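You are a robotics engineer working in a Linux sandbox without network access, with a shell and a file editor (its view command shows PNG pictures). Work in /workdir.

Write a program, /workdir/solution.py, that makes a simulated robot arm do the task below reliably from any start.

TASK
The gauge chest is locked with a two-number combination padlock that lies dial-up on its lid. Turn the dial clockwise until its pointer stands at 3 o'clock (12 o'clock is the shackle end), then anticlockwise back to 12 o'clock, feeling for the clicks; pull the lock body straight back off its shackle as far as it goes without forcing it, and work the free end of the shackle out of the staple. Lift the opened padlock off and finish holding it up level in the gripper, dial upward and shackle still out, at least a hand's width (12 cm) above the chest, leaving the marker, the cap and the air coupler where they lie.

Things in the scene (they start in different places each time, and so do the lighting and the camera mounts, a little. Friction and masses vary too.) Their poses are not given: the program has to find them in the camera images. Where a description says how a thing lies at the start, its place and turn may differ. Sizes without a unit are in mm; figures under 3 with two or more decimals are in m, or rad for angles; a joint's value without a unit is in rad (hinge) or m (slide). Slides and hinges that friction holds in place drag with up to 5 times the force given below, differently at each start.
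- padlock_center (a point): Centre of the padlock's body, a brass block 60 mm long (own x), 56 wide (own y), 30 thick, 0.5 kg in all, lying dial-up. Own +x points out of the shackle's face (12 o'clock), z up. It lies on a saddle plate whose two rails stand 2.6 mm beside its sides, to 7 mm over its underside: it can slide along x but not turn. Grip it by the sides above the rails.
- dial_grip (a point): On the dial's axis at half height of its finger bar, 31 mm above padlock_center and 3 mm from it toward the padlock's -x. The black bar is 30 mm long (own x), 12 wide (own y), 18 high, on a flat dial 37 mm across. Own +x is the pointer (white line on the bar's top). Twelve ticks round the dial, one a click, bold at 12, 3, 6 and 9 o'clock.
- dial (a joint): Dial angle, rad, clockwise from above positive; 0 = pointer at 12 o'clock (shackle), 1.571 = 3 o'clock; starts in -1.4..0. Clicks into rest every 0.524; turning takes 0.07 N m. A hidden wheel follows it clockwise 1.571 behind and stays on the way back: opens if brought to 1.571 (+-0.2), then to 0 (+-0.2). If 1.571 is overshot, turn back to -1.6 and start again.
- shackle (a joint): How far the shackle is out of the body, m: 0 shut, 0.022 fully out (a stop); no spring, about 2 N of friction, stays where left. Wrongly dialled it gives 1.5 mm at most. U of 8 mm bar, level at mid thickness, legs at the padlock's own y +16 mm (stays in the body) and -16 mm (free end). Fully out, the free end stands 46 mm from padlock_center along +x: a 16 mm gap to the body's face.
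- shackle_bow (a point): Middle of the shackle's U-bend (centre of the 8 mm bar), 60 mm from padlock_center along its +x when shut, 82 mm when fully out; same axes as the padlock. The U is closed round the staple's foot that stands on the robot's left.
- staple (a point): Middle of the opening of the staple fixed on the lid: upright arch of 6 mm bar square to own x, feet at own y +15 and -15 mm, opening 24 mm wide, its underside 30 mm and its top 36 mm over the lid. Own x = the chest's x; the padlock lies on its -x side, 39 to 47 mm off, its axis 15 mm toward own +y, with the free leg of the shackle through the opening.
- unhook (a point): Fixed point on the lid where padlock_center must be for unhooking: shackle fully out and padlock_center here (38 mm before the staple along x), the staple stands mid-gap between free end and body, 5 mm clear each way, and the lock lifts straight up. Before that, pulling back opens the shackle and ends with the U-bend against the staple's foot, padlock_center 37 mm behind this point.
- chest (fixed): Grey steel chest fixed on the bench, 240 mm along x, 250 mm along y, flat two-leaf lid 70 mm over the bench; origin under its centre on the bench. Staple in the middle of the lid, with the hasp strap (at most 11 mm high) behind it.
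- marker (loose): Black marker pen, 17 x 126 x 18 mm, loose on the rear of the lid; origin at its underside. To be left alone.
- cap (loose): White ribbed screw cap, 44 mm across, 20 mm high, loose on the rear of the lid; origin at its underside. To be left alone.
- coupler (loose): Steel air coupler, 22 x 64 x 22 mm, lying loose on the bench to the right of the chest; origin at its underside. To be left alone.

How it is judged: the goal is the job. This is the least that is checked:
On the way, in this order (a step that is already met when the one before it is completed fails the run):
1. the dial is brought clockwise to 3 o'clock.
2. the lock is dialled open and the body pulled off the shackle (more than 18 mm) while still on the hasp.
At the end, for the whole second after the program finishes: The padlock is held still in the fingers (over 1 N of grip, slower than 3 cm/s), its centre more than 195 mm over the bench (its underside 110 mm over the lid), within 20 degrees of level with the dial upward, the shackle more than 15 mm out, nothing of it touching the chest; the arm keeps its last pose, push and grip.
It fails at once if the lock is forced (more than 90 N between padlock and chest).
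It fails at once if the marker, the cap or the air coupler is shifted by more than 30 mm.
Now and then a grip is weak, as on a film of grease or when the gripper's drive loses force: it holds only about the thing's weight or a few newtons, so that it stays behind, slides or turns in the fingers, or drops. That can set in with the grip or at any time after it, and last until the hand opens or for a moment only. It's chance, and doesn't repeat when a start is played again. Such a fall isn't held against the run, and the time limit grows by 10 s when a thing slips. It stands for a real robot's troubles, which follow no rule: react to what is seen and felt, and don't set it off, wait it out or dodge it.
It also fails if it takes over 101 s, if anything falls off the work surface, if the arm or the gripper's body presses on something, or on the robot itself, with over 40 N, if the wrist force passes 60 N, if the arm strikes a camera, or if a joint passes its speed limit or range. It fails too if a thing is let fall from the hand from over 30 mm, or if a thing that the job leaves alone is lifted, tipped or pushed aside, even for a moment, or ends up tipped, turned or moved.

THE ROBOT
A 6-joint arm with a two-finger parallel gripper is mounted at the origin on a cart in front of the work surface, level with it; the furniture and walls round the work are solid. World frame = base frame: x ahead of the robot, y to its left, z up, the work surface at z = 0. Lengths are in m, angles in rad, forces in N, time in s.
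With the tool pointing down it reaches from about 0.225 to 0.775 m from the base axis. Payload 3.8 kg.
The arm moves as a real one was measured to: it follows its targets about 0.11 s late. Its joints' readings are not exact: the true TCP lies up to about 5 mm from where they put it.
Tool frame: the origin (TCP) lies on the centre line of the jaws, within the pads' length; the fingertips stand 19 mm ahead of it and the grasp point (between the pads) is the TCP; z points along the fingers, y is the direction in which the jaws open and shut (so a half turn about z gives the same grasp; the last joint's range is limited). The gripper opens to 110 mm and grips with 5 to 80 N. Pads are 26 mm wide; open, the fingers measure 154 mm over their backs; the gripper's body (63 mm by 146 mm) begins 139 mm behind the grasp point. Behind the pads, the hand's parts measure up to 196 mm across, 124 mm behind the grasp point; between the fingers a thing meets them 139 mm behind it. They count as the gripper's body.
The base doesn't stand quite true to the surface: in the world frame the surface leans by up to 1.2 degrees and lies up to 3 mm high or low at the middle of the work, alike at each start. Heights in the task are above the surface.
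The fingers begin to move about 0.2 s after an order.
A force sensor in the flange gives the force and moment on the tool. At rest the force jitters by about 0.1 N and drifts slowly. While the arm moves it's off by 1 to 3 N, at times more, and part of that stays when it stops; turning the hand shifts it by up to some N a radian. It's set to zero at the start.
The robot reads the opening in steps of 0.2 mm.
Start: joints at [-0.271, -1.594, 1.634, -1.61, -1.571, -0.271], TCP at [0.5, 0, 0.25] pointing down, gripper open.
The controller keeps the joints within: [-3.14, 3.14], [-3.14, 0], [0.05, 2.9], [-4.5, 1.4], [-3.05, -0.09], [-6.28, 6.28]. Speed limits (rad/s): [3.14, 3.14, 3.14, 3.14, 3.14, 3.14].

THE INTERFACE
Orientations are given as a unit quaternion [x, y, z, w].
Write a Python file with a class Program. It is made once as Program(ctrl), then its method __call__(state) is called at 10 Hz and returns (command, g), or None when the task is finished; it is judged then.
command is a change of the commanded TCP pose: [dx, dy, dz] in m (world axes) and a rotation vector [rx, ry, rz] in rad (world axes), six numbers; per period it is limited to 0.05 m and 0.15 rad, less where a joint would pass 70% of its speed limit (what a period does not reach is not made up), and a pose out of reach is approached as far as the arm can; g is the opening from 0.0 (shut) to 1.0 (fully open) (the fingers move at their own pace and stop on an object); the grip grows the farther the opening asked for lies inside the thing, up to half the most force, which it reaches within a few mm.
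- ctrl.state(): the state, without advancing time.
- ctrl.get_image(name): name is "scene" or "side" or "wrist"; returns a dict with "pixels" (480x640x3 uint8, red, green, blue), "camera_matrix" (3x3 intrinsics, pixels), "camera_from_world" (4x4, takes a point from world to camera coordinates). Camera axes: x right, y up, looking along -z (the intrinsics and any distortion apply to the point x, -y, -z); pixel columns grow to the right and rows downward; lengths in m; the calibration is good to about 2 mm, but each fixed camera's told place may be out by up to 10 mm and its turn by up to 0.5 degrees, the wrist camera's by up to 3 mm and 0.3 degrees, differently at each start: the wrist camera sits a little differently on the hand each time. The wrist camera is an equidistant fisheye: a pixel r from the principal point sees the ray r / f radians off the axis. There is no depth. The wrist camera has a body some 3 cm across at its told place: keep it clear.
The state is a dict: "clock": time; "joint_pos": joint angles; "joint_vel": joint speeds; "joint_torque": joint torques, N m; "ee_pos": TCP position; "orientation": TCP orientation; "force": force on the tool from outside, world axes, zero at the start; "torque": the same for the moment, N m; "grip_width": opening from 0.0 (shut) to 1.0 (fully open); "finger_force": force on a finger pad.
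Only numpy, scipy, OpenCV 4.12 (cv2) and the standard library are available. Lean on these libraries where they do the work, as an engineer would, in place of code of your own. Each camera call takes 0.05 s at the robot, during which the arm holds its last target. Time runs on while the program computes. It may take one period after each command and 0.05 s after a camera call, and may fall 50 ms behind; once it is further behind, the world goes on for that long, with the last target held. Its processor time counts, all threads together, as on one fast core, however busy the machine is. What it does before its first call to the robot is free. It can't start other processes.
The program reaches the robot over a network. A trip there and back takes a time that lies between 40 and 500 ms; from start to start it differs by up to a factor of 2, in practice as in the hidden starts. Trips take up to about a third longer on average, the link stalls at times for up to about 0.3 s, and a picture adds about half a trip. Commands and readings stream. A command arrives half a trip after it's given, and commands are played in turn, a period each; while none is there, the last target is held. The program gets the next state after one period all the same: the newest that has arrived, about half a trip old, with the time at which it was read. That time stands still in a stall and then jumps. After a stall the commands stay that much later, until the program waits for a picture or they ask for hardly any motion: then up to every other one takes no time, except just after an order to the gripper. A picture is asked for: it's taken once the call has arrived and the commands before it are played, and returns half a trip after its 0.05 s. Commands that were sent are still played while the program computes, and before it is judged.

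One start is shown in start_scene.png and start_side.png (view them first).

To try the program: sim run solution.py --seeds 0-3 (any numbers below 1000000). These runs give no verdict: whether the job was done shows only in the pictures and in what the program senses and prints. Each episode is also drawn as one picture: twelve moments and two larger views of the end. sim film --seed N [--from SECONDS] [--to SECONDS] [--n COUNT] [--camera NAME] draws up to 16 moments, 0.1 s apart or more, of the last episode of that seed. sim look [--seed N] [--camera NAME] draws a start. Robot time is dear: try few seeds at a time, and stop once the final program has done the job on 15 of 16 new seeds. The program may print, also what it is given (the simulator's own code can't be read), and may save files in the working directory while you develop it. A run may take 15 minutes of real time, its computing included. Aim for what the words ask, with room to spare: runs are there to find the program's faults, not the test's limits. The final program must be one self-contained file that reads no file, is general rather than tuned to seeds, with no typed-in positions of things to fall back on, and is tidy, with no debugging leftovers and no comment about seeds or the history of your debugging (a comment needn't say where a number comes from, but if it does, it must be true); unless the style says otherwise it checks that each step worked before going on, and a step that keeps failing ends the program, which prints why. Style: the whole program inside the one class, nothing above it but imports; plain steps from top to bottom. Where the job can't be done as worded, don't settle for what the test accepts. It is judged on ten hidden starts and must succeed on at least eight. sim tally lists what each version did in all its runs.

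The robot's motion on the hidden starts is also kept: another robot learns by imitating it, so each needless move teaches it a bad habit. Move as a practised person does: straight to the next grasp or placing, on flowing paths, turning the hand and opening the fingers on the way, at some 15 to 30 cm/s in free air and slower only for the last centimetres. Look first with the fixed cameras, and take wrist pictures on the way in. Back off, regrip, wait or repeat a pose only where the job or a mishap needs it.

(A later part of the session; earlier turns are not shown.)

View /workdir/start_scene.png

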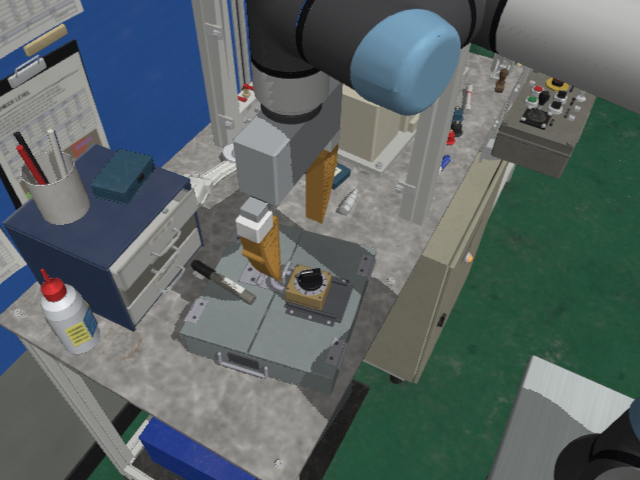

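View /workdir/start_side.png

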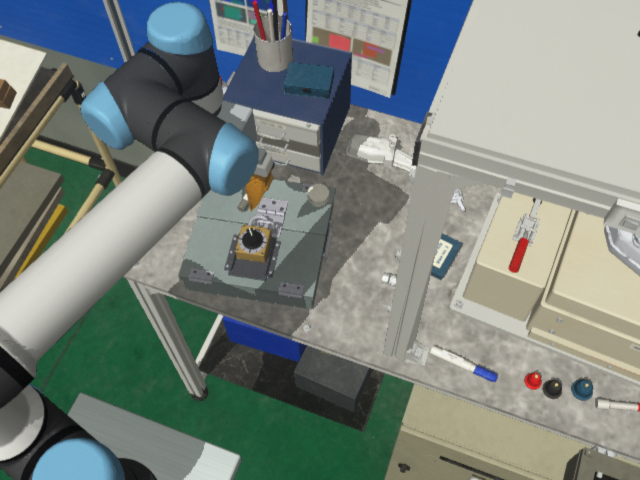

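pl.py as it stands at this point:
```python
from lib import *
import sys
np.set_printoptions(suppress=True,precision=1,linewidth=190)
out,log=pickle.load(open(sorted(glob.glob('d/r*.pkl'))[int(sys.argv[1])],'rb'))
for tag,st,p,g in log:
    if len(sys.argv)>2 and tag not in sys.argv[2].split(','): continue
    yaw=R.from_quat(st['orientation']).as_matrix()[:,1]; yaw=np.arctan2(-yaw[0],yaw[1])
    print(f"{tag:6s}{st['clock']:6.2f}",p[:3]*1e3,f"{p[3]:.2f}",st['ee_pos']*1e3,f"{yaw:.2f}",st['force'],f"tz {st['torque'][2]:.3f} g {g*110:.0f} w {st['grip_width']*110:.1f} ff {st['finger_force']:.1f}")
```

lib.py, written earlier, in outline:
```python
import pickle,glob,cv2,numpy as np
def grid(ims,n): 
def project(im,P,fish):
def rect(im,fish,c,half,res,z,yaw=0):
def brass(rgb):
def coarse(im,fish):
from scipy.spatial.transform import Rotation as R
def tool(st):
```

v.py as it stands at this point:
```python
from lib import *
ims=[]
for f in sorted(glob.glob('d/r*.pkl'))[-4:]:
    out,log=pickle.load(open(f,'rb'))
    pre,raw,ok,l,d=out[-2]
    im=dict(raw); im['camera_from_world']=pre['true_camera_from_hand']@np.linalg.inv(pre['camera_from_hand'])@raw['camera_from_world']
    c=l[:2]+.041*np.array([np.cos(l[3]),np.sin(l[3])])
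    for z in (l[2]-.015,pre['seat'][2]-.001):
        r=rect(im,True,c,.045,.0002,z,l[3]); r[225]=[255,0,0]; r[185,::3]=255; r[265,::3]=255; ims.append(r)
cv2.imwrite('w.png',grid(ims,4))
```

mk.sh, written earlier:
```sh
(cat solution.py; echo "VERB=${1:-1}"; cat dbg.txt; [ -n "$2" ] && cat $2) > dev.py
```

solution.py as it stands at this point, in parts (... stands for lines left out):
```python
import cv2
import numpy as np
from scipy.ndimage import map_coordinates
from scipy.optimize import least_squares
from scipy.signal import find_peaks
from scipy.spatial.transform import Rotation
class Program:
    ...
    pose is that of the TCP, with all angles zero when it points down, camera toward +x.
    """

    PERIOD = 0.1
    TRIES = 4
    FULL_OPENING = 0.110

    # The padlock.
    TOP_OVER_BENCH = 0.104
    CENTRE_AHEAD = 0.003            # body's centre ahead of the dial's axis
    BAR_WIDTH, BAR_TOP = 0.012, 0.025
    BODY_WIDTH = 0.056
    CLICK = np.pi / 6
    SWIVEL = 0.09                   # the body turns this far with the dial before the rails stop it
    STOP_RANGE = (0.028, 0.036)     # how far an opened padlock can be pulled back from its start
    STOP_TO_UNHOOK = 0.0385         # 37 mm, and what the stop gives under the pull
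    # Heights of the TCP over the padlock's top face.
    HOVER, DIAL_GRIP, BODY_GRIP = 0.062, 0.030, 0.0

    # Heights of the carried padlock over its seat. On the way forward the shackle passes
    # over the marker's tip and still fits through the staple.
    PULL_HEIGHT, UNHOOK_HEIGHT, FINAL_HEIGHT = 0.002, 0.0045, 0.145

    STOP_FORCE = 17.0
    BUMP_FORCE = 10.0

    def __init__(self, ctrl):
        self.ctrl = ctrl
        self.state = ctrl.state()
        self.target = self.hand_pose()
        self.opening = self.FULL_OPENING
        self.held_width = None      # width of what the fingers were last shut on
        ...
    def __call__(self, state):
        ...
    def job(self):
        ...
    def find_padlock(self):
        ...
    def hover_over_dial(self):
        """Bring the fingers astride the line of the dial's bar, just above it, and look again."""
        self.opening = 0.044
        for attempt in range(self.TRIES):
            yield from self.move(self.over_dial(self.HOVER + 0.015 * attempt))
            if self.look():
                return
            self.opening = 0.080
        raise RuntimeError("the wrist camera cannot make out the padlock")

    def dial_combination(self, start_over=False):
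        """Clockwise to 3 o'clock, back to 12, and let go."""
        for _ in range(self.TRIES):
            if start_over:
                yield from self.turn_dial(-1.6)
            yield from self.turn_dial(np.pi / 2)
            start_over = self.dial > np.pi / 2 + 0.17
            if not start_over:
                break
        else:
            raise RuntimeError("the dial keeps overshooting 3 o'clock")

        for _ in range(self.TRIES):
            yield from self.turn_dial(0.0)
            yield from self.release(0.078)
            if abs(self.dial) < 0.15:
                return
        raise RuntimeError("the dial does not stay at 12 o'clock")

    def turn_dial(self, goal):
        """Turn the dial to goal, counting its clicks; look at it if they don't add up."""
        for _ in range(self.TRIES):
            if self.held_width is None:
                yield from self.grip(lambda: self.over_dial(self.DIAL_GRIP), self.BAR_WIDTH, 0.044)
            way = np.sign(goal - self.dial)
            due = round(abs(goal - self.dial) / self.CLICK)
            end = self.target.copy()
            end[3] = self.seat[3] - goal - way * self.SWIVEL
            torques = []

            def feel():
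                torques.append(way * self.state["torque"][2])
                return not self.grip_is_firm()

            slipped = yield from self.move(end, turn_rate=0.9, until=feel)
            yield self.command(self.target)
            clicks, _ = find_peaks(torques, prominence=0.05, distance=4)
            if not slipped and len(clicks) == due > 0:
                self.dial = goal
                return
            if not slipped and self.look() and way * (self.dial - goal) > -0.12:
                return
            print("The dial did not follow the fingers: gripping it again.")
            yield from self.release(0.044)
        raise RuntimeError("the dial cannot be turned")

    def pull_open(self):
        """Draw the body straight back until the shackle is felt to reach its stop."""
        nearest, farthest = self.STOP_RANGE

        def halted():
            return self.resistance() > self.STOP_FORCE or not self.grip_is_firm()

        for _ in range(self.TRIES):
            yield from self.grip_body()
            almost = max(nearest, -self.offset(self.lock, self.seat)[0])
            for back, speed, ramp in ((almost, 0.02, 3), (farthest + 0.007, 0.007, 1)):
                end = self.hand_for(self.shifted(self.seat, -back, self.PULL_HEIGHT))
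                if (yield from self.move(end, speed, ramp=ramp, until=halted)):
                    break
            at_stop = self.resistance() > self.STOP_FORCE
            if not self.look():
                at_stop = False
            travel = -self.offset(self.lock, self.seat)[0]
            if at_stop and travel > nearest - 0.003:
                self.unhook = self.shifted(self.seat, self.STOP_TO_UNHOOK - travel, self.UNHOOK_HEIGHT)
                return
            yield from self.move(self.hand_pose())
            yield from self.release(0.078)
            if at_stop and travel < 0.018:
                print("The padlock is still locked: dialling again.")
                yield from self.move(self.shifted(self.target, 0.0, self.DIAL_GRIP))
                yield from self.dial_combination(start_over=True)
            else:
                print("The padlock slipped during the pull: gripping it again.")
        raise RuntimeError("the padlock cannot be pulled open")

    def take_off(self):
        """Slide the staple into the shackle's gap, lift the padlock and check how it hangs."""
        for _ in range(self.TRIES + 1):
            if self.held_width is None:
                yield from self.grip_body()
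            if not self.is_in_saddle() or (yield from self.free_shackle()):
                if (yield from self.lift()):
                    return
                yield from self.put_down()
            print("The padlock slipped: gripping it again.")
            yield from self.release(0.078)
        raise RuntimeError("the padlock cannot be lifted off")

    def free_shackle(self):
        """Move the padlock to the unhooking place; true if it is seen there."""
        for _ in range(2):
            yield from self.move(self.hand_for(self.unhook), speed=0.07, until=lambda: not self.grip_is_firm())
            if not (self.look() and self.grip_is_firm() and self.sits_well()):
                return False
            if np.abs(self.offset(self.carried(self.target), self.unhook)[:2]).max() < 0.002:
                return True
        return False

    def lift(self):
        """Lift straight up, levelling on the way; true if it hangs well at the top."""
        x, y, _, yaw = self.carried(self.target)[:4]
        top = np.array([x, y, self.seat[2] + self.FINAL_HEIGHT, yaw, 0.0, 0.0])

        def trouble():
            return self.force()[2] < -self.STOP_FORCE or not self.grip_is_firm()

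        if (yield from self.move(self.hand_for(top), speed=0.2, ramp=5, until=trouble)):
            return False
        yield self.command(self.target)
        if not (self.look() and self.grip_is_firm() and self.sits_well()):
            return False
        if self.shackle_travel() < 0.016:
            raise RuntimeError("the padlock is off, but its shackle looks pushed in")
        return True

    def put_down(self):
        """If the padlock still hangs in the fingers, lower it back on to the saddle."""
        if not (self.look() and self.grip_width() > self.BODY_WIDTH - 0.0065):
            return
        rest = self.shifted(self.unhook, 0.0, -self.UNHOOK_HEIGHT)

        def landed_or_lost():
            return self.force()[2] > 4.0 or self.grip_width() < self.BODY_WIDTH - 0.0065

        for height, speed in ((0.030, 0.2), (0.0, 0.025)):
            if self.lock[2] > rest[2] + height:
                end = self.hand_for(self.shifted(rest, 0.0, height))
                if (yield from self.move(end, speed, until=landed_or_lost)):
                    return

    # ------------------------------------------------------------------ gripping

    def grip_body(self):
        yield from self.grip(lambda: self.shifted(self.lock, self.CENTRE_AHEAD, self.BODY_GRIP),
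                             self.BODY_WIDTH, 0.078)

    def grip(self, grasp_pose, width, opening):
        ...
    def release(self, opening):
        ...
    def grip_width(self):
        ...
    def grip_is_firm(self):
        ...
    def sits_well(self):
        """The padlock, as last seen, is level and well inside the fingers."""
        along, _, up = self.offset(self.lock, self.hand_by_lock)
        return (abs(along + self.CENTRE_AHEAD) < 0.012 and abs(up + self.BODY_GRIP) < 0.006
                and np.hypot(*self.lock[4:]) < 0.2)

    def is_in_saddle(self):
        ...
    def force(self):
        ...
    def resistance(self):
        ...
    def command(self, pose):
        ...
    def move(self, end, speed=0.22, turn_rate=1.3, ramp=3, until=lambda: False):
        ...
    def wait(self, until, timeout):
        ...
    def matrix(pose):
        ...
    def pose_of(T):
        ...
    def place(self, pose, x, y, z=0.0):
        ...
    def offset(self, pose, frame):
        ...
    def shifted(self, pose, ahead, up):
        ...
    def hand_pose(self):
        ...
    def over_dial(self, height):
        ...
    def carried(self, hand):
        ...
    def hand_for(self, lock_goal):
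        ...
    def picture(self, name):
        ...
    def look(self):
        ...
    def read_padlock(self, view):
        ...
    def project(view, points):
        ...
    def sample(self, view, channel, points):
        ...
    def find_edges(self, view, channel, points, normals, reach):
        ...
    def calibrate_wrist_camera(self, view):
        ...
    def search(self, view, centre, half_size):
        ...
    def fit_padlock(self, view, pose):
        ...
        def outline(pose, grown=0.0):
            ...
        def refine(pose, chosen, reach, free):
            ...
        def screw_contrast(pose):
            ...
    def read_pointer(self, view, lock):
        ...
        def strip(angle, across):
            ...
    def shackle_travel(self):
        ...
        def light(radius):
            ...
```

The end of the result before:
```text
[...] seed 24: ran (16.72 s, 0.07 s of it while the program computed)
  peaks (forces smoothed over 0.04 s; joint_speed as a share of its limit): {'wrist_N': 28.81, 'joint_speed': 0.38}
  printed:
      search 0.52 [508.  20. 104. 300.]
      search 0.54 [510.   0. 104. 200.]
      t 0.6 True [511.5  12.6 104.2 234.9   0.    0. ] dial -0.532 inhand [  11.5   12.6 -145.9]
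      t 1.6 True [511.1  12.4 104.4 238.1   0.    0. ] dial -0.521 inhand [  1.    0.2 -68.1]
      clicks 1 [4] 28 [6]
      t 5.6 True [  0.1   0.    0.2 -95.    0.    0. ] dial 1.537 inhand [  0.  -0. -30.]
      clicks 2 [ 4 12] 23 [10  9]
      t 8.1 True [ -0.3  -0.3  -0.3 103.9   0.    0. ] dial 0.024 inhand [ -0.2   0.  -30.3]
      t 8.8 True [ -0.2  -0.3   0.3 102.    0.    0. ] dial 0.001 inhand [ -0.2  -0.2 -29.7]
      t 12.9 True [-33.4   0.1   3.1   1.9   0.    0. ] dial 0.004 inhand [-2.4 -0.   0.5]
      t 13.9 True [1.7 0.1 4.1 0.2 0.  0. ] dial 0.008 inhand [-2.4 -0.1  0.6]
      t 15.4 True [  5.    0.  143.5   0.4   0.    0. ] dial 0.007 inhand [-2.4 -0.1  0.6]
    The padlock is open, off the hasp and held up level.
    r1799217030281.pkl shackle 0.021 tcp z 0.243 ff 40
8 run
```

```bash
cd /workdir; n=$(ls d/r*.pkl | grep -n 029364 | cut -d: -f1); python3 pl.py $((n-1)) | awk '$2>9.9 && $2<13.6' | cut -c1-150
```

View /workdir/pics/film_24_17.png

```text
grip    9.94 [495.3 -66.  109.2] 0.24 [493.  -66.1 132.2] 0.23 [-1.2  1.9  0.7] tz -0.021 g 78 w 77.9 ff 0.0
grip   10.04 [495.6 -66.  105.9] 0.24 [493.7 -66.1 126. ] 0.23 [-1.   1.6  0.7] tz -0.024 g 78 w 77.9 ff 0.0
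grip   10.14 [495.6 -66.  105.9] 0.24 [494.5 -66.  117.5] 0.23 [-0.9  2.4 -0.7] tz -0.021 g 48 w 77.9 ff 0.0
grip   10.24 [495.6 -66.  105.9] 0.24 [495.  -65.9 110.7] 0.24 [-0.   2.1  0.4] tz -0.003 g 48 w 77.9 ff 0.0
grip   10.34 [495.6 -66.  105.9] 0.24 [495.4 -65.9 107. ] 0.24 [-0.6  1.9 -0.9] tz -0.004 g 48 w 77.9 ff 0.0
grip   10.44 [495.6 -66.  105.9] 0.24 [495.5 -66.  106. ] 0.24 [-1.   2.3  0.1] tz -0.016 g 48 w 77.9 ff 0.0
grip   10.54 [495.6 -66.  105.9] 0.24 [495.6 -66.  105.9] 0.24 [-0.8  1.9  0.1] tz -0.008 g 48 w 57.3 ff 0.0
pull_open 10.64 [495. -66. 106.] 0.24 [495.6 -65.9 105.9] 0.24 [-1.2  3.   0.8] tz 0.001 g 48 w 53.6 ff 40.0
pull_open 10.74 [493.8 -66.2 106.1] 0.23 [495.6 -65.9 105.9] 0.24 [-1.4  2.9  0.8] tz 0.010 g 48 w 53.6 ff 40.0
pull_open 10.84 [493.9 -66.2 106.1] 0.23 [495.5 -66.  105.9] 0.24 [ 0.1  2.6 -0.5] tz 0.005 g 48 w 54.5 ff 14.0
pull_open 11.14 [494.1 -66.2 106.1] 0.23 [494.  -66.3 106.1] 0.23 [ 0.8  1.3 -0. ] tz 0.049 g 48 w 54.5 ff 13.5
pull_open 11.25 [494.2 -66.2 106.1] 0.23 [494.  -66.3 106.1] 0.23 [0.8 1.3 0. ] tz 0.010 g 48 w 54.5 ff 13.5
release 11.35 [494.2 -66.2 106.1] 0.23 [494.  -66.3 106.1] 0.23 [-0.1  1.5  0.4] tz 0.019 g 78 w 54.5 ff 13.5
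release 11.44 [494.2 -66.2 106.1] 0.23 [494.1 -66.3 106.1] 0.23 [-0.9  1.8  0.9] tz -0.008 g 78 w 54.5 ff 13.5
release 11.54 [494.2 -66.2 106.1] 0.23 [494.1 -66.3 106.1] 0.23 [-1.3  1.8  1.1] tz 0.001 g 78 w 54.5 ff 13.5
release 11.64 [494.2 -66.2 106.1] 0.23 [494.1 -66.2 106.1] 0.23 [-1.2  1.8  1. ] tz 0.008 g 78 w 54.5 ff 13.5
grip   11.74 [494.7 -66.1 106.1] 0.23 [494.2 -66.2 106.1] 0.23 [-0.2  1.7  0.1] tz -0.008 g 78 w 73.0 ff 0.0
grip   12.05 [495.2 -66.  106.1] 0.24 [494.2 -66.2 106.1] 0.23 [-0.5  1.9  0.1] tz 0.003 g 78 w 77.9 ff 0.0
grip   12.14 [495.7 -65.9 106. ] 0.24 [494.2 -66.2 106.1] 0.23 [-0.6  2.   0.1] tz -0.017 g 78 w 77.9 ff 0.0
grip   12.24 [495.7 -65.9 106. ] 0.24 [494.6 -66.2 106.1] 0.23 [-0.8  1.9  0. ] tz -0.016 g 48 w 77.9 ff 0.0
grip   12.34 [495.7 -65.9 106. ] 0.24 [495.1 -66.1 106. ] 0.24 [-0.8  1.6  0.1] tz -0.010 g 48 w 77.9 ff 0.0
grip   12.45 [495.7 -65.9 106. ] 0.24 [495.6 -65.9 106. ] 0.24 [-0.6  2.   0.1] tz -0.006 g 48 w 77.9 ff 0.0
grip   12.55 [495.7 -65.9 106. ] 0.24 [495.7 -65.9 106. ] 0.24 [-0.3  1.9 -0.1] tz -0.006 g 48 w 77.9 ff 0.0
grip   12.65 [495.7 -65.9 106. ] 0.24 [495.7 -65.9 106. ] 0.24 [-0.3  1.9 -0.2] tz -0.011 g 48 w 57.3 ff 0.0
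pull_open 12.75 [495.1 -66.  106.1] 0.24 [495.7 -65.8 106. ] 0.24 [-1.1  2.7  0.3] tz -0.018 g 48 w 52.9 ff 40.0
pull_open 12.78 [493.9 -66.1 106.1] 0.23 [495.7 -65.8 106. ] 0.24 [-0.9  2.6  0.2] tz -0.023 g 48 w 52.9 ff 40.0
pull_open 12.78 [492.  -66.4 106.2] 0.22 [495.7 -65.8 106. ] 0.24 [-0.9  2.6  0.2] tz -0.023 g 48 w 52.9 ff 40.0
pull_open 13.05 [490.1 -66.6 106.3] 0.22 [495.7 -65.8 106. ] 0.24 [-1.   2.8  0.1] tz -0.007 g 48 w 52.9 ff 40.0
pull_open 13.15 [488.3 -66.8 106.4] 0.21 [495.6 -65.9 106. ] 0.24 [ 1.   2.4 -1.4] tz 0.023 g 48 w 52.9 ff 40.0
pull_open 13.24 [486.4 -67.1 106.5] 0.20 [495.2 -66.  106.1] 0.23 [ 2.2  1.8 -2.6] tz -0.043 g 48 w 52.9 ff 40.0
pull_open 13.33 [484.6 -67.3 106.6] 0.20 [494.1 -66.1 106.1] 0.23 [ 2.2  1.7 -2.6] tz -0.038 g 48 w 52.9 ff 40.0
pull_open 13.44 [482.7 -67.5 106.7] 0.19 [492.2 -66.4 106.1] 0.22 [ 1.7  1.1 -4.1] tz -0.068 g 48 w 52.9 ff 40.0
pull_open 13.54 [480.8 -67.8 106.8] 0.18 [490.2 -66.6 106.1] 0.22 [ 1.8  1.  -4.3] tz -0.042 g 48 w 52.9 ff 40.0
```

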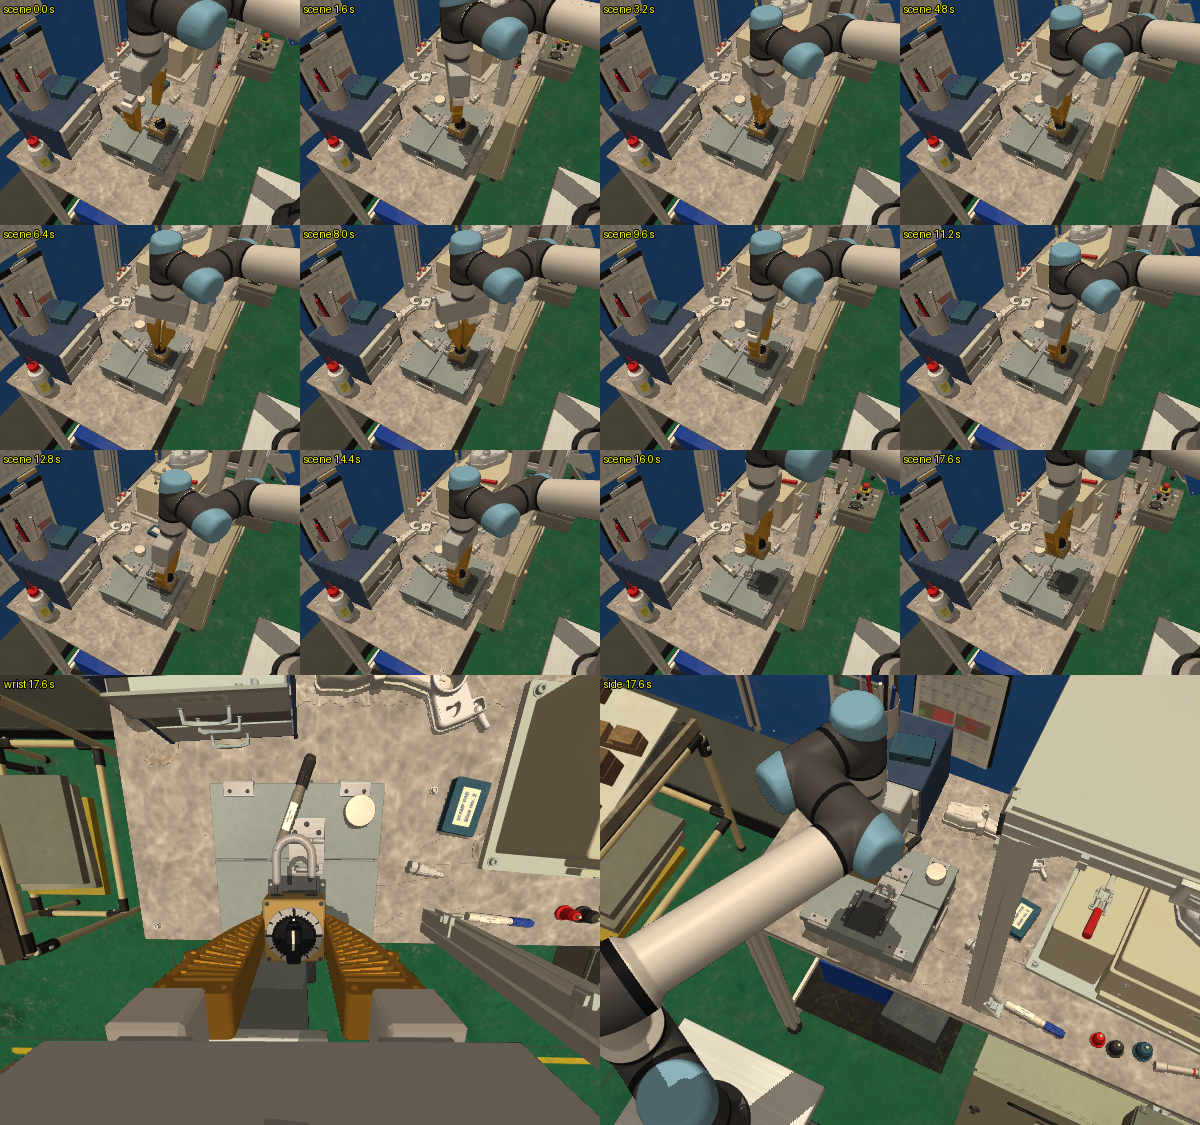

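```bash
cd /workdir; cat > v.py <<'E'
from lib import *
import sys
np.set_printoptions(suppress=True,precision=1,linewidth=190)
ims=[]
for f in sorted(glob.glob('d/r*.pkl'))[-int(sys.argv[1]):]:
    out,log=pickle.load(open(f,'rb')); seat=out[-1][0]['seat']; ax=np.array([np.cos(seat[3]),np.sin(seat[3]),0])
    i=[k for k,e in enumerate(log) if e[0]=='pull_open']
    if not i: continue
    f0=log[i[0]-3][1]['force']
    r=np.array([(log[k][1]['force']-f0)@ax for k in range(i[0],i[-1]+4)]); print(f[-10:],r[-22::2],r.max().round(1),'w',round(log[i[-1]][1]['grip_width']*110,1))
    def rv(e):
        pre,raw=e[:2]; im=dict(raw); im['camera_from_world']=pre['true_camera_from_hand']@np.linalg.inv(pre['camera_from_hand'])@raw['camera_from_world']
        return cv2.cvtColor(rect(im,True,seat[:2]+ax[:2]*.12,.085,.0004,seat[2]-.025,seat[3]),cv2.COLOR_RGB2GRAY)
    a,b=rv(out[0]),rv(out[-1]); ims.append(np.dstack([a,b,b]))
cv2.imwrite('w.png',grid(ims,4))
E
python3 v.py 12
```

View /workdir/w.png

```text
872257.pkl [ 1.2  3.2  7.9  7.8  7.8  7.9  7.9  8.2  8.1 16.1 26.1] 26.1 w 53.6
874773.pkl [ 7.   7.7  7.4  7.   7.1  6.8  7.1  7.5  7.  15.3 28.1] 28.1 w 53.6
878841.pkl [ 2.3  3.4  3.4  2.8  2.7  3.1  2.3  2.5  9.  17.1 29.1] 29.1 w 53.6
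880555.pkl [ 8.3  7.8  7.8  8.5  8.   8.4  8.3  8.6  8.3 15.6 25.7] 25.7 w 52.9
982918.pkl [ 3.6  9.4  9.4  9.3  9.5  9.6  9.6  9.4  9.6 13.9 25.5] 25.5 w 53.6
983370.pkl [ 1.2  7.2  7.8  7.6  7.2  7.5  7.2  7.4  7.3 15.1 28.3] 28.3 w 53.6
989832.pkl [ 6.6  6.7  7.2  6.5  7.3  6.7  6.9  6.9  6.9 13.1 27.5] 27.5 w 53.6
990293.pkl [ 5.3  5.2  5.8  5.8  5.7  5.8  5.4  5.3  7.  15.1 29.8] 29.8 w 53.6
017894.pkl [ 2.9  3.1  3.   3.   3.4  3.3  3.2  3.2  6.2 13.7 25.1] 25.1 w 52.9
019016.pkl [ 2.9  2.3  2.5  2.6  2.7  2.9  2.2  2.6  7.8 15.5 27.4] 27.4 w 53.6
029364.pkl [ 6.4  6.4  6.8  6.6  6.8  6.8  7.   6.7  6.6 14.4 33.3] 33.3 w 52.9
030281.pkl [ 3.3  3.6  3.2  2.9  3.2  3.1  3.4  3.3  9.2 17.1 27.7] 27.7 w 53.6
```

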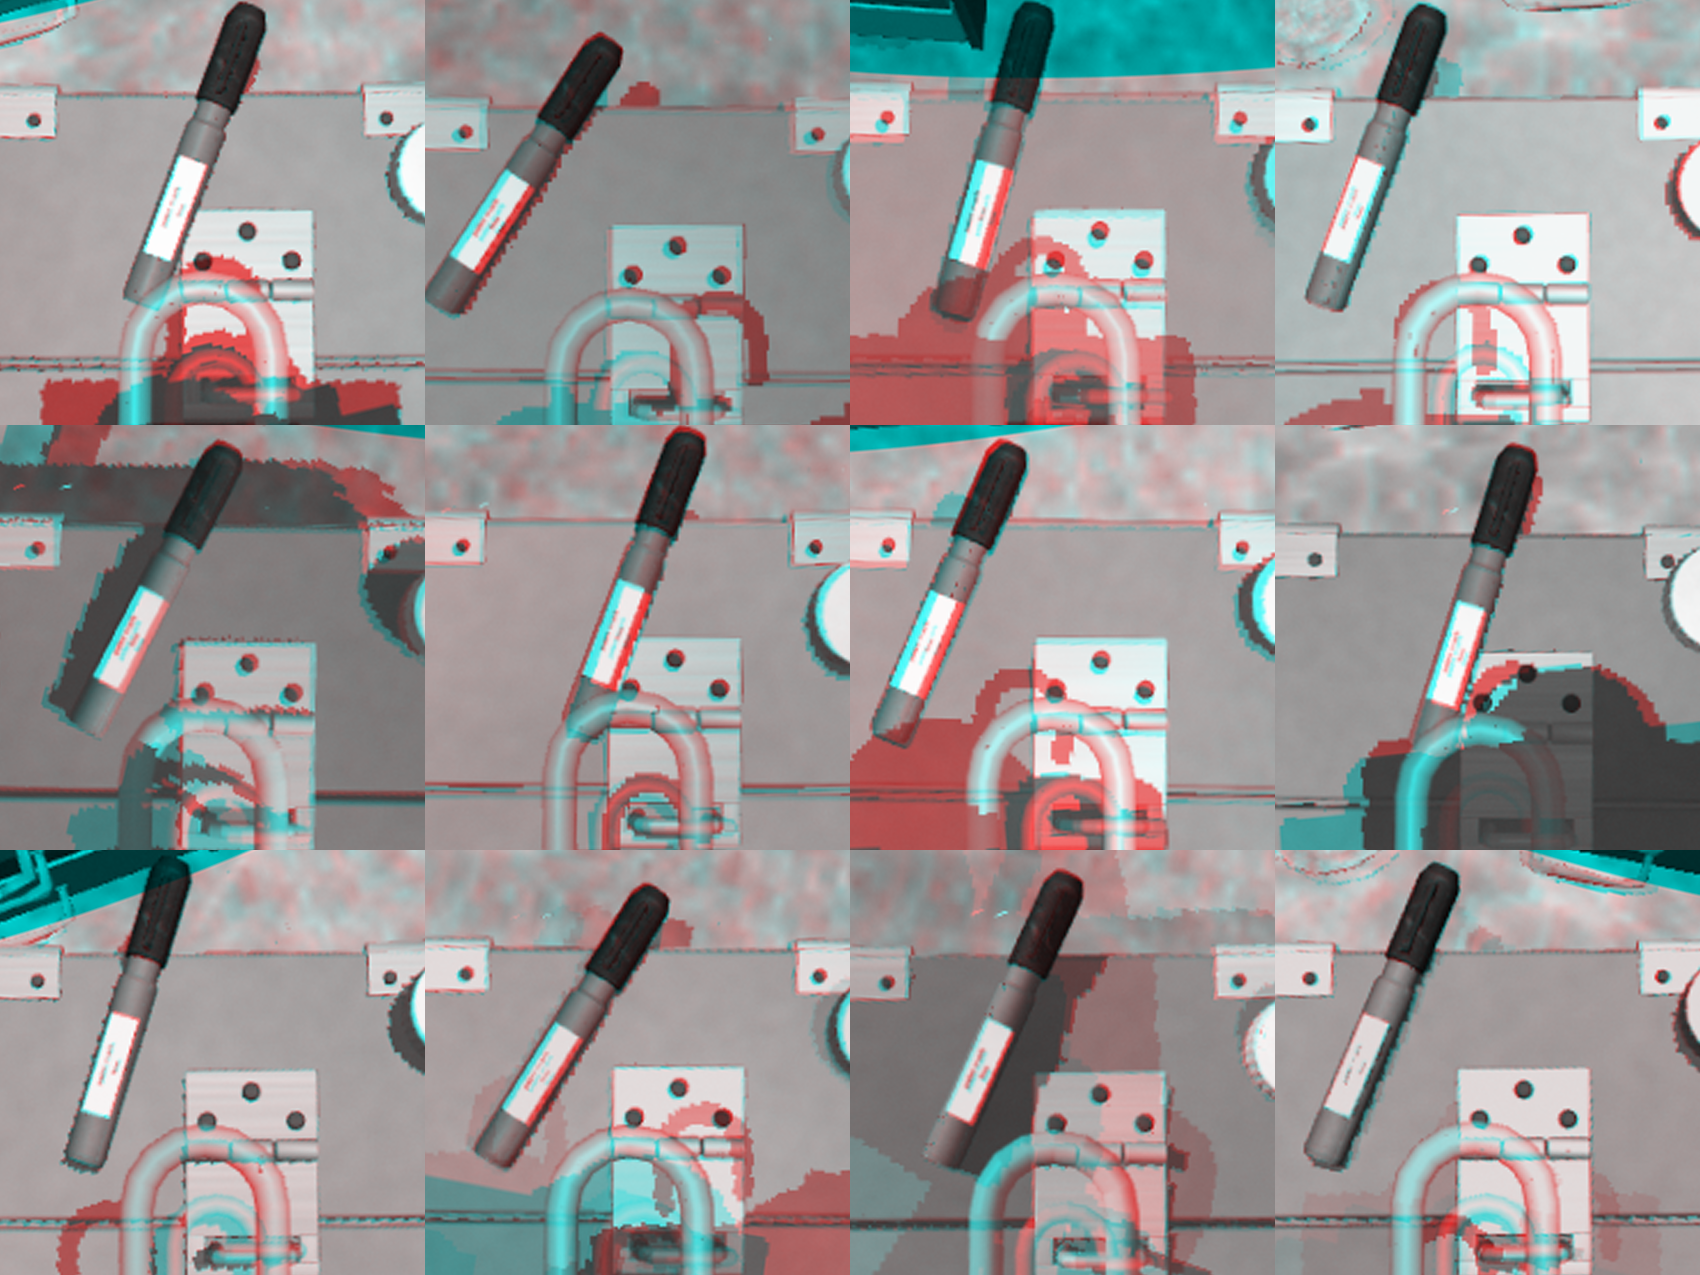

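```bash
cd /workdir; python3 - <<'E'
s=open('solution.py').read()
def rep(a,b):
    global s
    assert a in s,a
    s=s.replace(a,b)
def between(a,b,new):
    global s
    i=s.index(a); j=s.index(b,i); s=s[:i]+new+s[j:]
rep("    STOP_FORCE = 17.0\n    BUMP_FORCE = 10.0\n","""    STOP_FORCE = 15.0               # above the shackle's drag
    SNAG_FORCE = 20.0               # downward, the padlock's weight included
    BUMP_FORCE = 10.0
""")
rep("    # The padlock.\n","    # Openings of the fingers on the way to a grip.\n    DIAL_OPENING, BODY_OPENING = 0.044, 0.078\n\n    # The padlock.\n")
between("    def dial_combination","    def pull_open",'''    def dial_combination(self, start_over=False):
        """Clockwise to 3 o'clock, back to 12, and let go."""
        for _ in range(self.TRIES):
            if start_over:
                yield from self.turn_dial(-1.6)
            yield from self.turn_dial(np.pi / 2)
            start_over = self.dial > np.pi / 2 + 0.17
            if not start_over:
                yield from self.turn_dial(0.0, let_go=True)
                return
            print("The dial overshot 3 o'clock: starting again.")
        raise RuntimeError("the dial keeps overshooting 3 o'clock")

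    def turn_dial(self, goal, let_go=False):
        """Turn the dial to goal, counting its clicks; read the pointer if they don't add up."""
        for _ in range(self.TRIES):
            if self.held_width is None:
                yield from self.grip(lambda: self.over_dial(self.DIAL_GRIP), self.BAR_WIDTH, self.DIAL_OPENING)
            way = np.sign(goal - self.dial)
            clicks_due = round(abs(goal - self.dial) / self.CLICK)
            end = self.target.copy()
            end[3] = self.seat[3] - goal - way * self.SWIVEL
            torques = []

            def feel():
                torques.append(way * self.state["torque"][2])
                return not self.grip_is_firm()

            slipped = yield from self.move(end, turn_rate=0.9, until=feel)
            clicks, _ = find_peaks(torques, prominence=0.07, distance=4)
            if let_go or slipped:
                yield from self.release(self.DIAL_OPENING if slipped else self.BODY_OPENING)
            else:
                yield self.command(self.target)
                if len(clicks) == clicks_due > 0:
                    self.dial = goal
                elif not self.look() or way * (goal - self.dial) > 0.12:
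                    yield from self.release(self.DIAL_OPENING)
            overshot = goal > 0 and self.dial > goal
            if abs(self.dial - goal) <= 0.12 or overshot:
                return
            print("The dial did not follow the fingers: gripping it again.")
        raise RuntimeError("the dial cannot be turned")

''')
between("    def take_off","    # ------------------------------------------------------------------ gripping",'''    def take_off(self):
        """Slide the padlock forward until the staple is in the shackle's gap, and lift it clear."""
        for _ in range(self.TRIES):
            if self.held_width is None:
                yield from self.grip_body()
            if not self.is_in_saddle() or (yield from self.carry(self.unhook, speed=0.07, ramp=3)):
                x, y, _, yaw = self.carried(self.target)[:4]
                top = np.array([x, y, self.seat[2] + self.FINAL_HEIGHT, yaw, 0.0, 0.0])
                if (yield from self.carry(top, speed=0.2, ramp=5)):
                    break
                yield from self.put_down()
            print("The padlock slipped: gripping it again.")
            yield from self.release(self.BODY_OPENING)
        else:
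            raise RuntimeError("the padlock cannot be lifted off")
        yield from self.wait(lambda: np.abs(self.state["joint_vel"]).max() < 0.03, 1.0)
        if self.shackle_travel() < 0.016:
            raise RuntimeError("the padlock is off, but its shackle looks pushed in")

    def carry(self, goal, speed, ramp):
        """Take the held padlock to goal; true if it is seen there, level and well held."""
        def trouble():
            return (self.force()[2] < -self.SNAG_FORCE or self.resistance() < -self.STOP_FORCE
                    or not self.grip_is_firm())

        for _ in range(2):
            if (yield from self.move(self.hand_for(goal), speed, ramp=ramp, until=trouble)):
                return False
            if not (self.look() and self.grip_is_firm() and self.sits_well()):
                return False
            miss = self.carried(self.target) - goal
            if np.linalg.norm(miss[:3]) < 0.002 and np.hypot(*miss[4:]) < 0.1:
                return True
        return False

    def put_down(self):
        """If the padlock still hangs in the fingers, lower it back on to the saddle."""
        def lost():
            return self.grip_width() < self.BODY_WIDTH - 0.0065

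        self.look()
        for height, speed in ((0.035, 0.2), (0.0, 0.025)):
            end = self.hand_for(self.shifted(self.unhook, 0.0, height - self.UNHOOK_HEIGHT))
            if end[2] < self.target[2]:
                if (yield from self.move(end, speed, until=lambda: lost() or self.force()[2] > 4.0)):
                    return

''')
rep("""is level and well inside""","is well inside")
rep("""        return (abs(along + self.CENTRE_AHEAD) < 0.012 and abs(up + self.BODY_GRIP) < 0.006
                and np.hypot(*self.lock[4:]) < 0.2)""","""        return abs(along + self.CENTRE_AHEAD) < 0.012 and abs(up + self.BODY_GRIP) < 0.006""")
rep("self.opening = 0.044","self.opening = self.DIAL_OPENING")
rep("self.opening = 0.080","self.opening = self.BODY_OPENING")
rep("release(0.078)","release(self.BODY_OPENING)")
rep("self.BODY_WIDTH, 0.078)","self.BODY_WIDTH, self.BODY_OPENING)")
open('solution.py','w').write(s)
E
cat > inj.txt <<'E'
_Q=Program
class Program(_Q):
    """fault injection: FAULT chosen by the marker file queue"""
    def __init__(s,c):
        super().__init__(c); s.n=0; s.fired=None; s.done=False
    def __call__(s,st):
        r=super().__call__(st)
        if r is None: return r
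        tag=s.tag(); cmd,g=r
        if s.fired is None and TRIG(s,st,tag): s.fired=st['clock']; print('  INJECT',round(s.fired,1))
        if s.fired is not None and not s.done:
            if s.held_width is None or st['clock']>s.fired+DUR: s.done=True
            else: g=GAP/.11
        return cmd,g
E
mkinj(){ (cat inj.txt; echo "TRIG=lambda s,st,tag: $2"; echo "GAP=$3; DUR=$4") > i.txt; sh mk.sh 1 i.txt; mv dev.py $1; }
mkinj injA.py "tag=='carry' and s.target[2]>.20" .06 9
mkinj injB.py "tag=='carry' and s.target[2]>.13" .0556 9
mkinj injC.py "tag=='turn_dial' and s.target[3]<s.seat[3]-.5" .025 9
for p in "injA.py 30-31" "injB.py 32-33" "injC.py 34"; do set -- $p; sim run $1 --seeds $2 | cut -c1-200; done
```

```text
seed 30: ran (24.17 s, 0.26 s of it while the program computed)
  peaks (forces smoothed over 0.04 s; joint_speed as a share of its limit): {'wrist_N': 27.99, 'joint_speed': 0.47}
  printed:
      search 0.47 [ 464.  -80.  104. -300.]
      search 0.52 [ 516. -108.  104. -200.]
      t 0.8 True [ 514.1 -106.5  104.1 -192.4    0.     0. ] dial -1.045 inhand [  14.1 -106.5 -146. ]
      t 2.0 True [ 515.4 -106.7  104.3 -188.8    0.     0. ] dial -1.045 inhand [ -3.4  -6.6 -67.1]
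      clicks 4 [ 5 11 24 30] 34 [16 14  9  7]
      t 6.8 True [   0.1   -0.4    0.8 -108.2    0.     0. ] dial 1.533 inhand [  0.5  -0.1 -29.4]
      clicks 2 [12 18] 23 [17 15]
      t 9.7 True [ 0.5 -0.3  1.1 84.6  0.   0. ] dial 0.003 inhand [  0.4  -0.4 -28.9]
      t 14.2 True [-35.2   0.1   2.7   4.    0.    0. ] dial -0.006 inhand [-2.7 -0.2  0.2]
      t 15.3 True [-0.3  0.   3.8 -0.3  0.   0. ] dial -0.009 inhand [-2.7 -0.2  0.2]
      INJECT 16.0
      search 0.3 [ 540.8 -103.4  237.4 -200. ]
      search 0.77 [ 515.2 -106.6  104.  -200. ]
      t 16.6 False [-0.3  0.   3.8 -0.3  0.   0. ] dial -0.009 inhand [-2.7 -0.2  0.2]
    The padlock slipped: gripping it again.
      t 19.8 True [ 2.3  0.2  1.  92.9  0.   0. ] dial 0.001 inhand [-3.7  0.   1.1]
      t 21.2 True [ 2.6  0.   2.9 32.5  0.   0. ] dial -0.011 inhand [-2.9 -0.2  0.2]
      t 22.6 True [  3.2  -0.1 139.8   0.1   0.    0. ] dial -0.011 inhand [-2.9 -0.2  0.2]
    The padlock is open, off the hasp and held up level.
    r1799217230370.pkl shackle 0.023 tcp z 0.248 ff 40
seed 31: ran (21.59 s, 0.1 s of it while the program computed)
  peaks (forces smoothed over 0.04 s; joint_speed as a share of its limit): {'wrist_N': 33.57, 'joint_speed': 0.28}
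  printed:
      search 0.6 [500. -66. 104. 300.]
      search 0.57 [486. -70. 104. 200.]
      t 0.7 True [497.  -60.7 105.4 214.9   0.    0. ] dial 0.002 inhand [  -3.   -60.7 -144.7]
      t 1.6 True [498.1 -60.3 105.1 212.4   0.    0. ] dial 0.017 inhand [  0.   -5.2 -69.6]
      clicks 3 [ 5 11 17] 22 [27 26 24]
      clicks 3 [ 6 12 18] 23 [38 40 33]
      t 7.8 True [-0.1 -0.4  0.4 54.7  0.   0. ] dial -0.007 inhand [ -0.1  -0.4 -29.6]
      t 12.3 True [-34.2   0.5   3.2   2.1   0.    0. ] dial -0.007 inhand [-2.2 -0.   0.7]
      t 13.4 True [0.8 0.2 3.8 0.3 0.  0. ] dial -0.003 inhand [-2.3 -0.1  0.7]
      INJECT 14.1
      search 0.28 [524.4 -67.5 238.2 200. ]
      t 14.8 True [ 4.4 -3.3  5.8  1.1  0.   0. ] dial 0.105 inhand [  -2.9   -3.4 -126.5]
    The padlock slipped: gripping it again.
      t 16.0 True [ 4.8  1.2 -0.1 -3.6  0.   0. ] dial -0.003 inhand [  -2.4   -2.2 -126.9]
      t 17.0 True [ 4.8  1.4 -0.1 -4.   0.   0. ] dial -0.002 inhand [ -2.7   0.  -42.2]
      t 18.6 True [ 4.3  0.7  2.8 -1.9  0.   0. ] dial -0.003 inhand [-2.8 -0.1  0.4]
      t 20.1 True [  4.4   0.  140.   -0.2   0.    0. ] dial -0.005 inhand [-2.7 -0.1  0.6]
    The padlock is open, off the hasp and held up level.
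    r1799217223013.pkl shackle 0.021 tcp z 0.249 ff 40
seed 30 drawn, picture: /workdir/pics/film_26_30.png
seed 31 drawn, picture: /workdir/pics/film_26_31.png
2 run
seed 32: ran (21.03 s, 0.09 s of it while the program computed)
  peaks (forces smoothed over 0.04 s; joint_speed as a share of its limit): {'wrist_N': 25.76, 'joint_speed': 0.39}
  printed:
      search 0.5 [514. -30. 104. 400.]
      search 0.56 [518. -22. 104. 300.]
      t 0.5 True [518.3 -27.1 104.  303.5   0.    0. ] dial -0.526 inhand [  18.3  -27.1 -146.1]
      t 1.6 True [519.1 -27.1 103.8 312.9   0.    0. ] dial -0.535 inhand [  0.2  -2.7 -67.6]
      clicks 4 [ 5 11 17 23] 28 [31 27 26 28]
      clicks 2 [12 19] 23 [37 26]
      t 8.5 True [-0.  -0.5  1.2 86.1  0.   0. ] dial 0.003 inhand [ -0.1  -0.5 -28.8]
      t 12.5 True [-34.    0.4   2.4   1.2   0.    0. ] dial 0.004 inhand [-2.7 -0.2  0.2]
      t 13.4 True [1.1 0.1 4.  0.1 0.  0. ] dial 0.002 inhand [-2.7 -0.2  0.3]
      INJECT 13.7
      search 0.65 [529.4 -23.9 177.3 200. ]
      search 0.4 [516.1 -34.7 104.  400. ]
      t 14.3 False [1.1 0.1 4.  0.1 0.  0. ] dial 0.002 inhand [-2.7 -0.2  0.3]
    The padlock slipped: gripping it again.
      t 16.6 True [-13.3  -0.7   1.5  74.7   0.    0. ] dial 0.009 inhand [-20.5  -0.9  -7.6]
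      t 18.2 True [ 1.6 -0.1  3.7 10.5  0.   0. ] dial 0.000 inhand [-3.  -0.2  0.1]
      t 19.6 True [  4.5  -0.1 139.9  -1.1   0.    0. ] dial 0.001 inhand [-2.9 -0.2  0.1]
    The padlock is open, off the hasp and held up level.
    r1799217290982.pkl shackle 0.021 tcp z 0.248 ff 40
seed 33: ran (22.63 s, 0.05 s of it while the program computed)
  peaks (forces smoothed over 0.04 s; joint_speed as a share of its limit): {'wrist_N': 25.74, 'joint_speed': 0.47}
  printed:
      search 0.58 [500. -86. 104. 100.]
      search 0.74 [498. -84. 104. 100.]
      t 0.7 True [505.  -77.8 104.3  98.2   0.    0. ] dial -0.803 inhand [   5.   -77.9 -145.8]
      t 1.8 True [506.5 -78.  104.3 103.    0.    0. ] dial -0.810 inhand [ -2.6  -4.9 -67.4]
      clicks 4 [ 9 15 20 26] 31 [47 45 14 16]
      t 6.1 True [   0.5    0.4    0.8 -107.7    0.     0. ] dial 1.547 inhand [  0.3  -0.2 -29.7]
      clicks 3 [ 4 13 19] 23 [16 47 46]
      t 9.2 True [ 0.2 -0.4  0.9 51.7  0.   0. ] dial -0.008 inhand [  0.1  -0.4 -29.2]
      t 13.4 True [-33.2   0.5   2.8   4.3   0.    0. ] dial -0.003 inhand [-2.5 -0.1  0.5]
      t 14.4 True [1.9 0.1 3.9 0.3 0.  0. ] dial -0.005 inhand [-2.6 -0.2  0.3]
      INJECT 14.7
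      t 15.3 False [1.9 0.1 3.9 0.3 0.  0. ] dial -0.005 inhand [-2.6 -0.2  0.3]
    The padlock slipped: gripping it again.
      t 18.2 True [-6.6 -0.   1.1  4.4  0.   0. ] dial 0.004 inhand [-14.5  -0.3   1.4]
      t 19.7 True [ 2.4 -0.   3.3 -0.3  0.   0. ] dial 0.001 inhand [-3.  -0.1 -0.1]
      t 21.1 True [  5.3  -0.1 140.1  -1.4   0.    0. ] dial -0.001 inhand [-2.9 -0.2  0. ]
    The padlock is open, off the hasp and held up level.
    r1799217289151.pkl shackle 0.02 tcp z 0.249 ff 40
seed 32 drawn, picture: /workdir/pics/film_28_32.png
seed 33 drawn, picture: /workdir/pics/film_28_33.png
2 run
seed 34: ran (19.27 s)
  peaks (forces smoothed over 0.04 s; joint_speed as a share of its limit): {'wrist_N': 25.89, 'joint_speed': 0.39}
  printed:
      search 0.61 [492.  20. 104. 100.]
      search 0.58 [482.  16. 104. 100.]
      t 0.5 True [485.4  21.9 104.5  93.1   0.    0. ] dial -1.051 inhand [ -14.6   21.9 -145.6]
      t 1.7 True [485.3  21.9 104.7  96.9   0.    0. ] dial -1.045 inhand [  0.5   1.  -65.5]
      INJECT 4.3
      clicks 2 [ 4 13] 24 [9 7]
      t 5.9 True [  -0.2   -0.4    0.7 -114.9    0.     0. ] dial 0.515 inhand [  0.2  -0.4 -29.3]
    The dial did not follow the fingers: gripping it again.
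      clicks 1 [3] 15 [13]
      t 8.4 True [  -0.3   -0.3   -0.  -111.6    0.     0. ] dial 1.521 inhand [ -0.   -0.2 -30.7]
      clicks 1 [17] 23 [8]
      t 11.3 True [-0.3 -0.7  0.5 89.7  0.   0. ] dial 0.007 inhand [ -0.2  -0.4 -30.2]
      t 15.2 True [-32.5   0.2   2.9   1.5   0.    0. ] dial 0.002 inhand [-2.5 -0.   0.5]
      t 16.3 True [2.5 0.1 3.8 0.6 0.  0. ] dial 0.003 inhand [-2.5 -0.   0.5]
      t 17.8 True [  5.7   0.1 141.5   0.2   0.    0. ] dial 0.002 inhand [-2.5 -0.   0.6]
    The padlock is open, off the hasp and held up level.
    r1799217331722.pkl shackle 0.022 tcp z 0.249 ff 40
seed 34 drawn, picture: /workdir/pics/film_29_34.png
1 run
```

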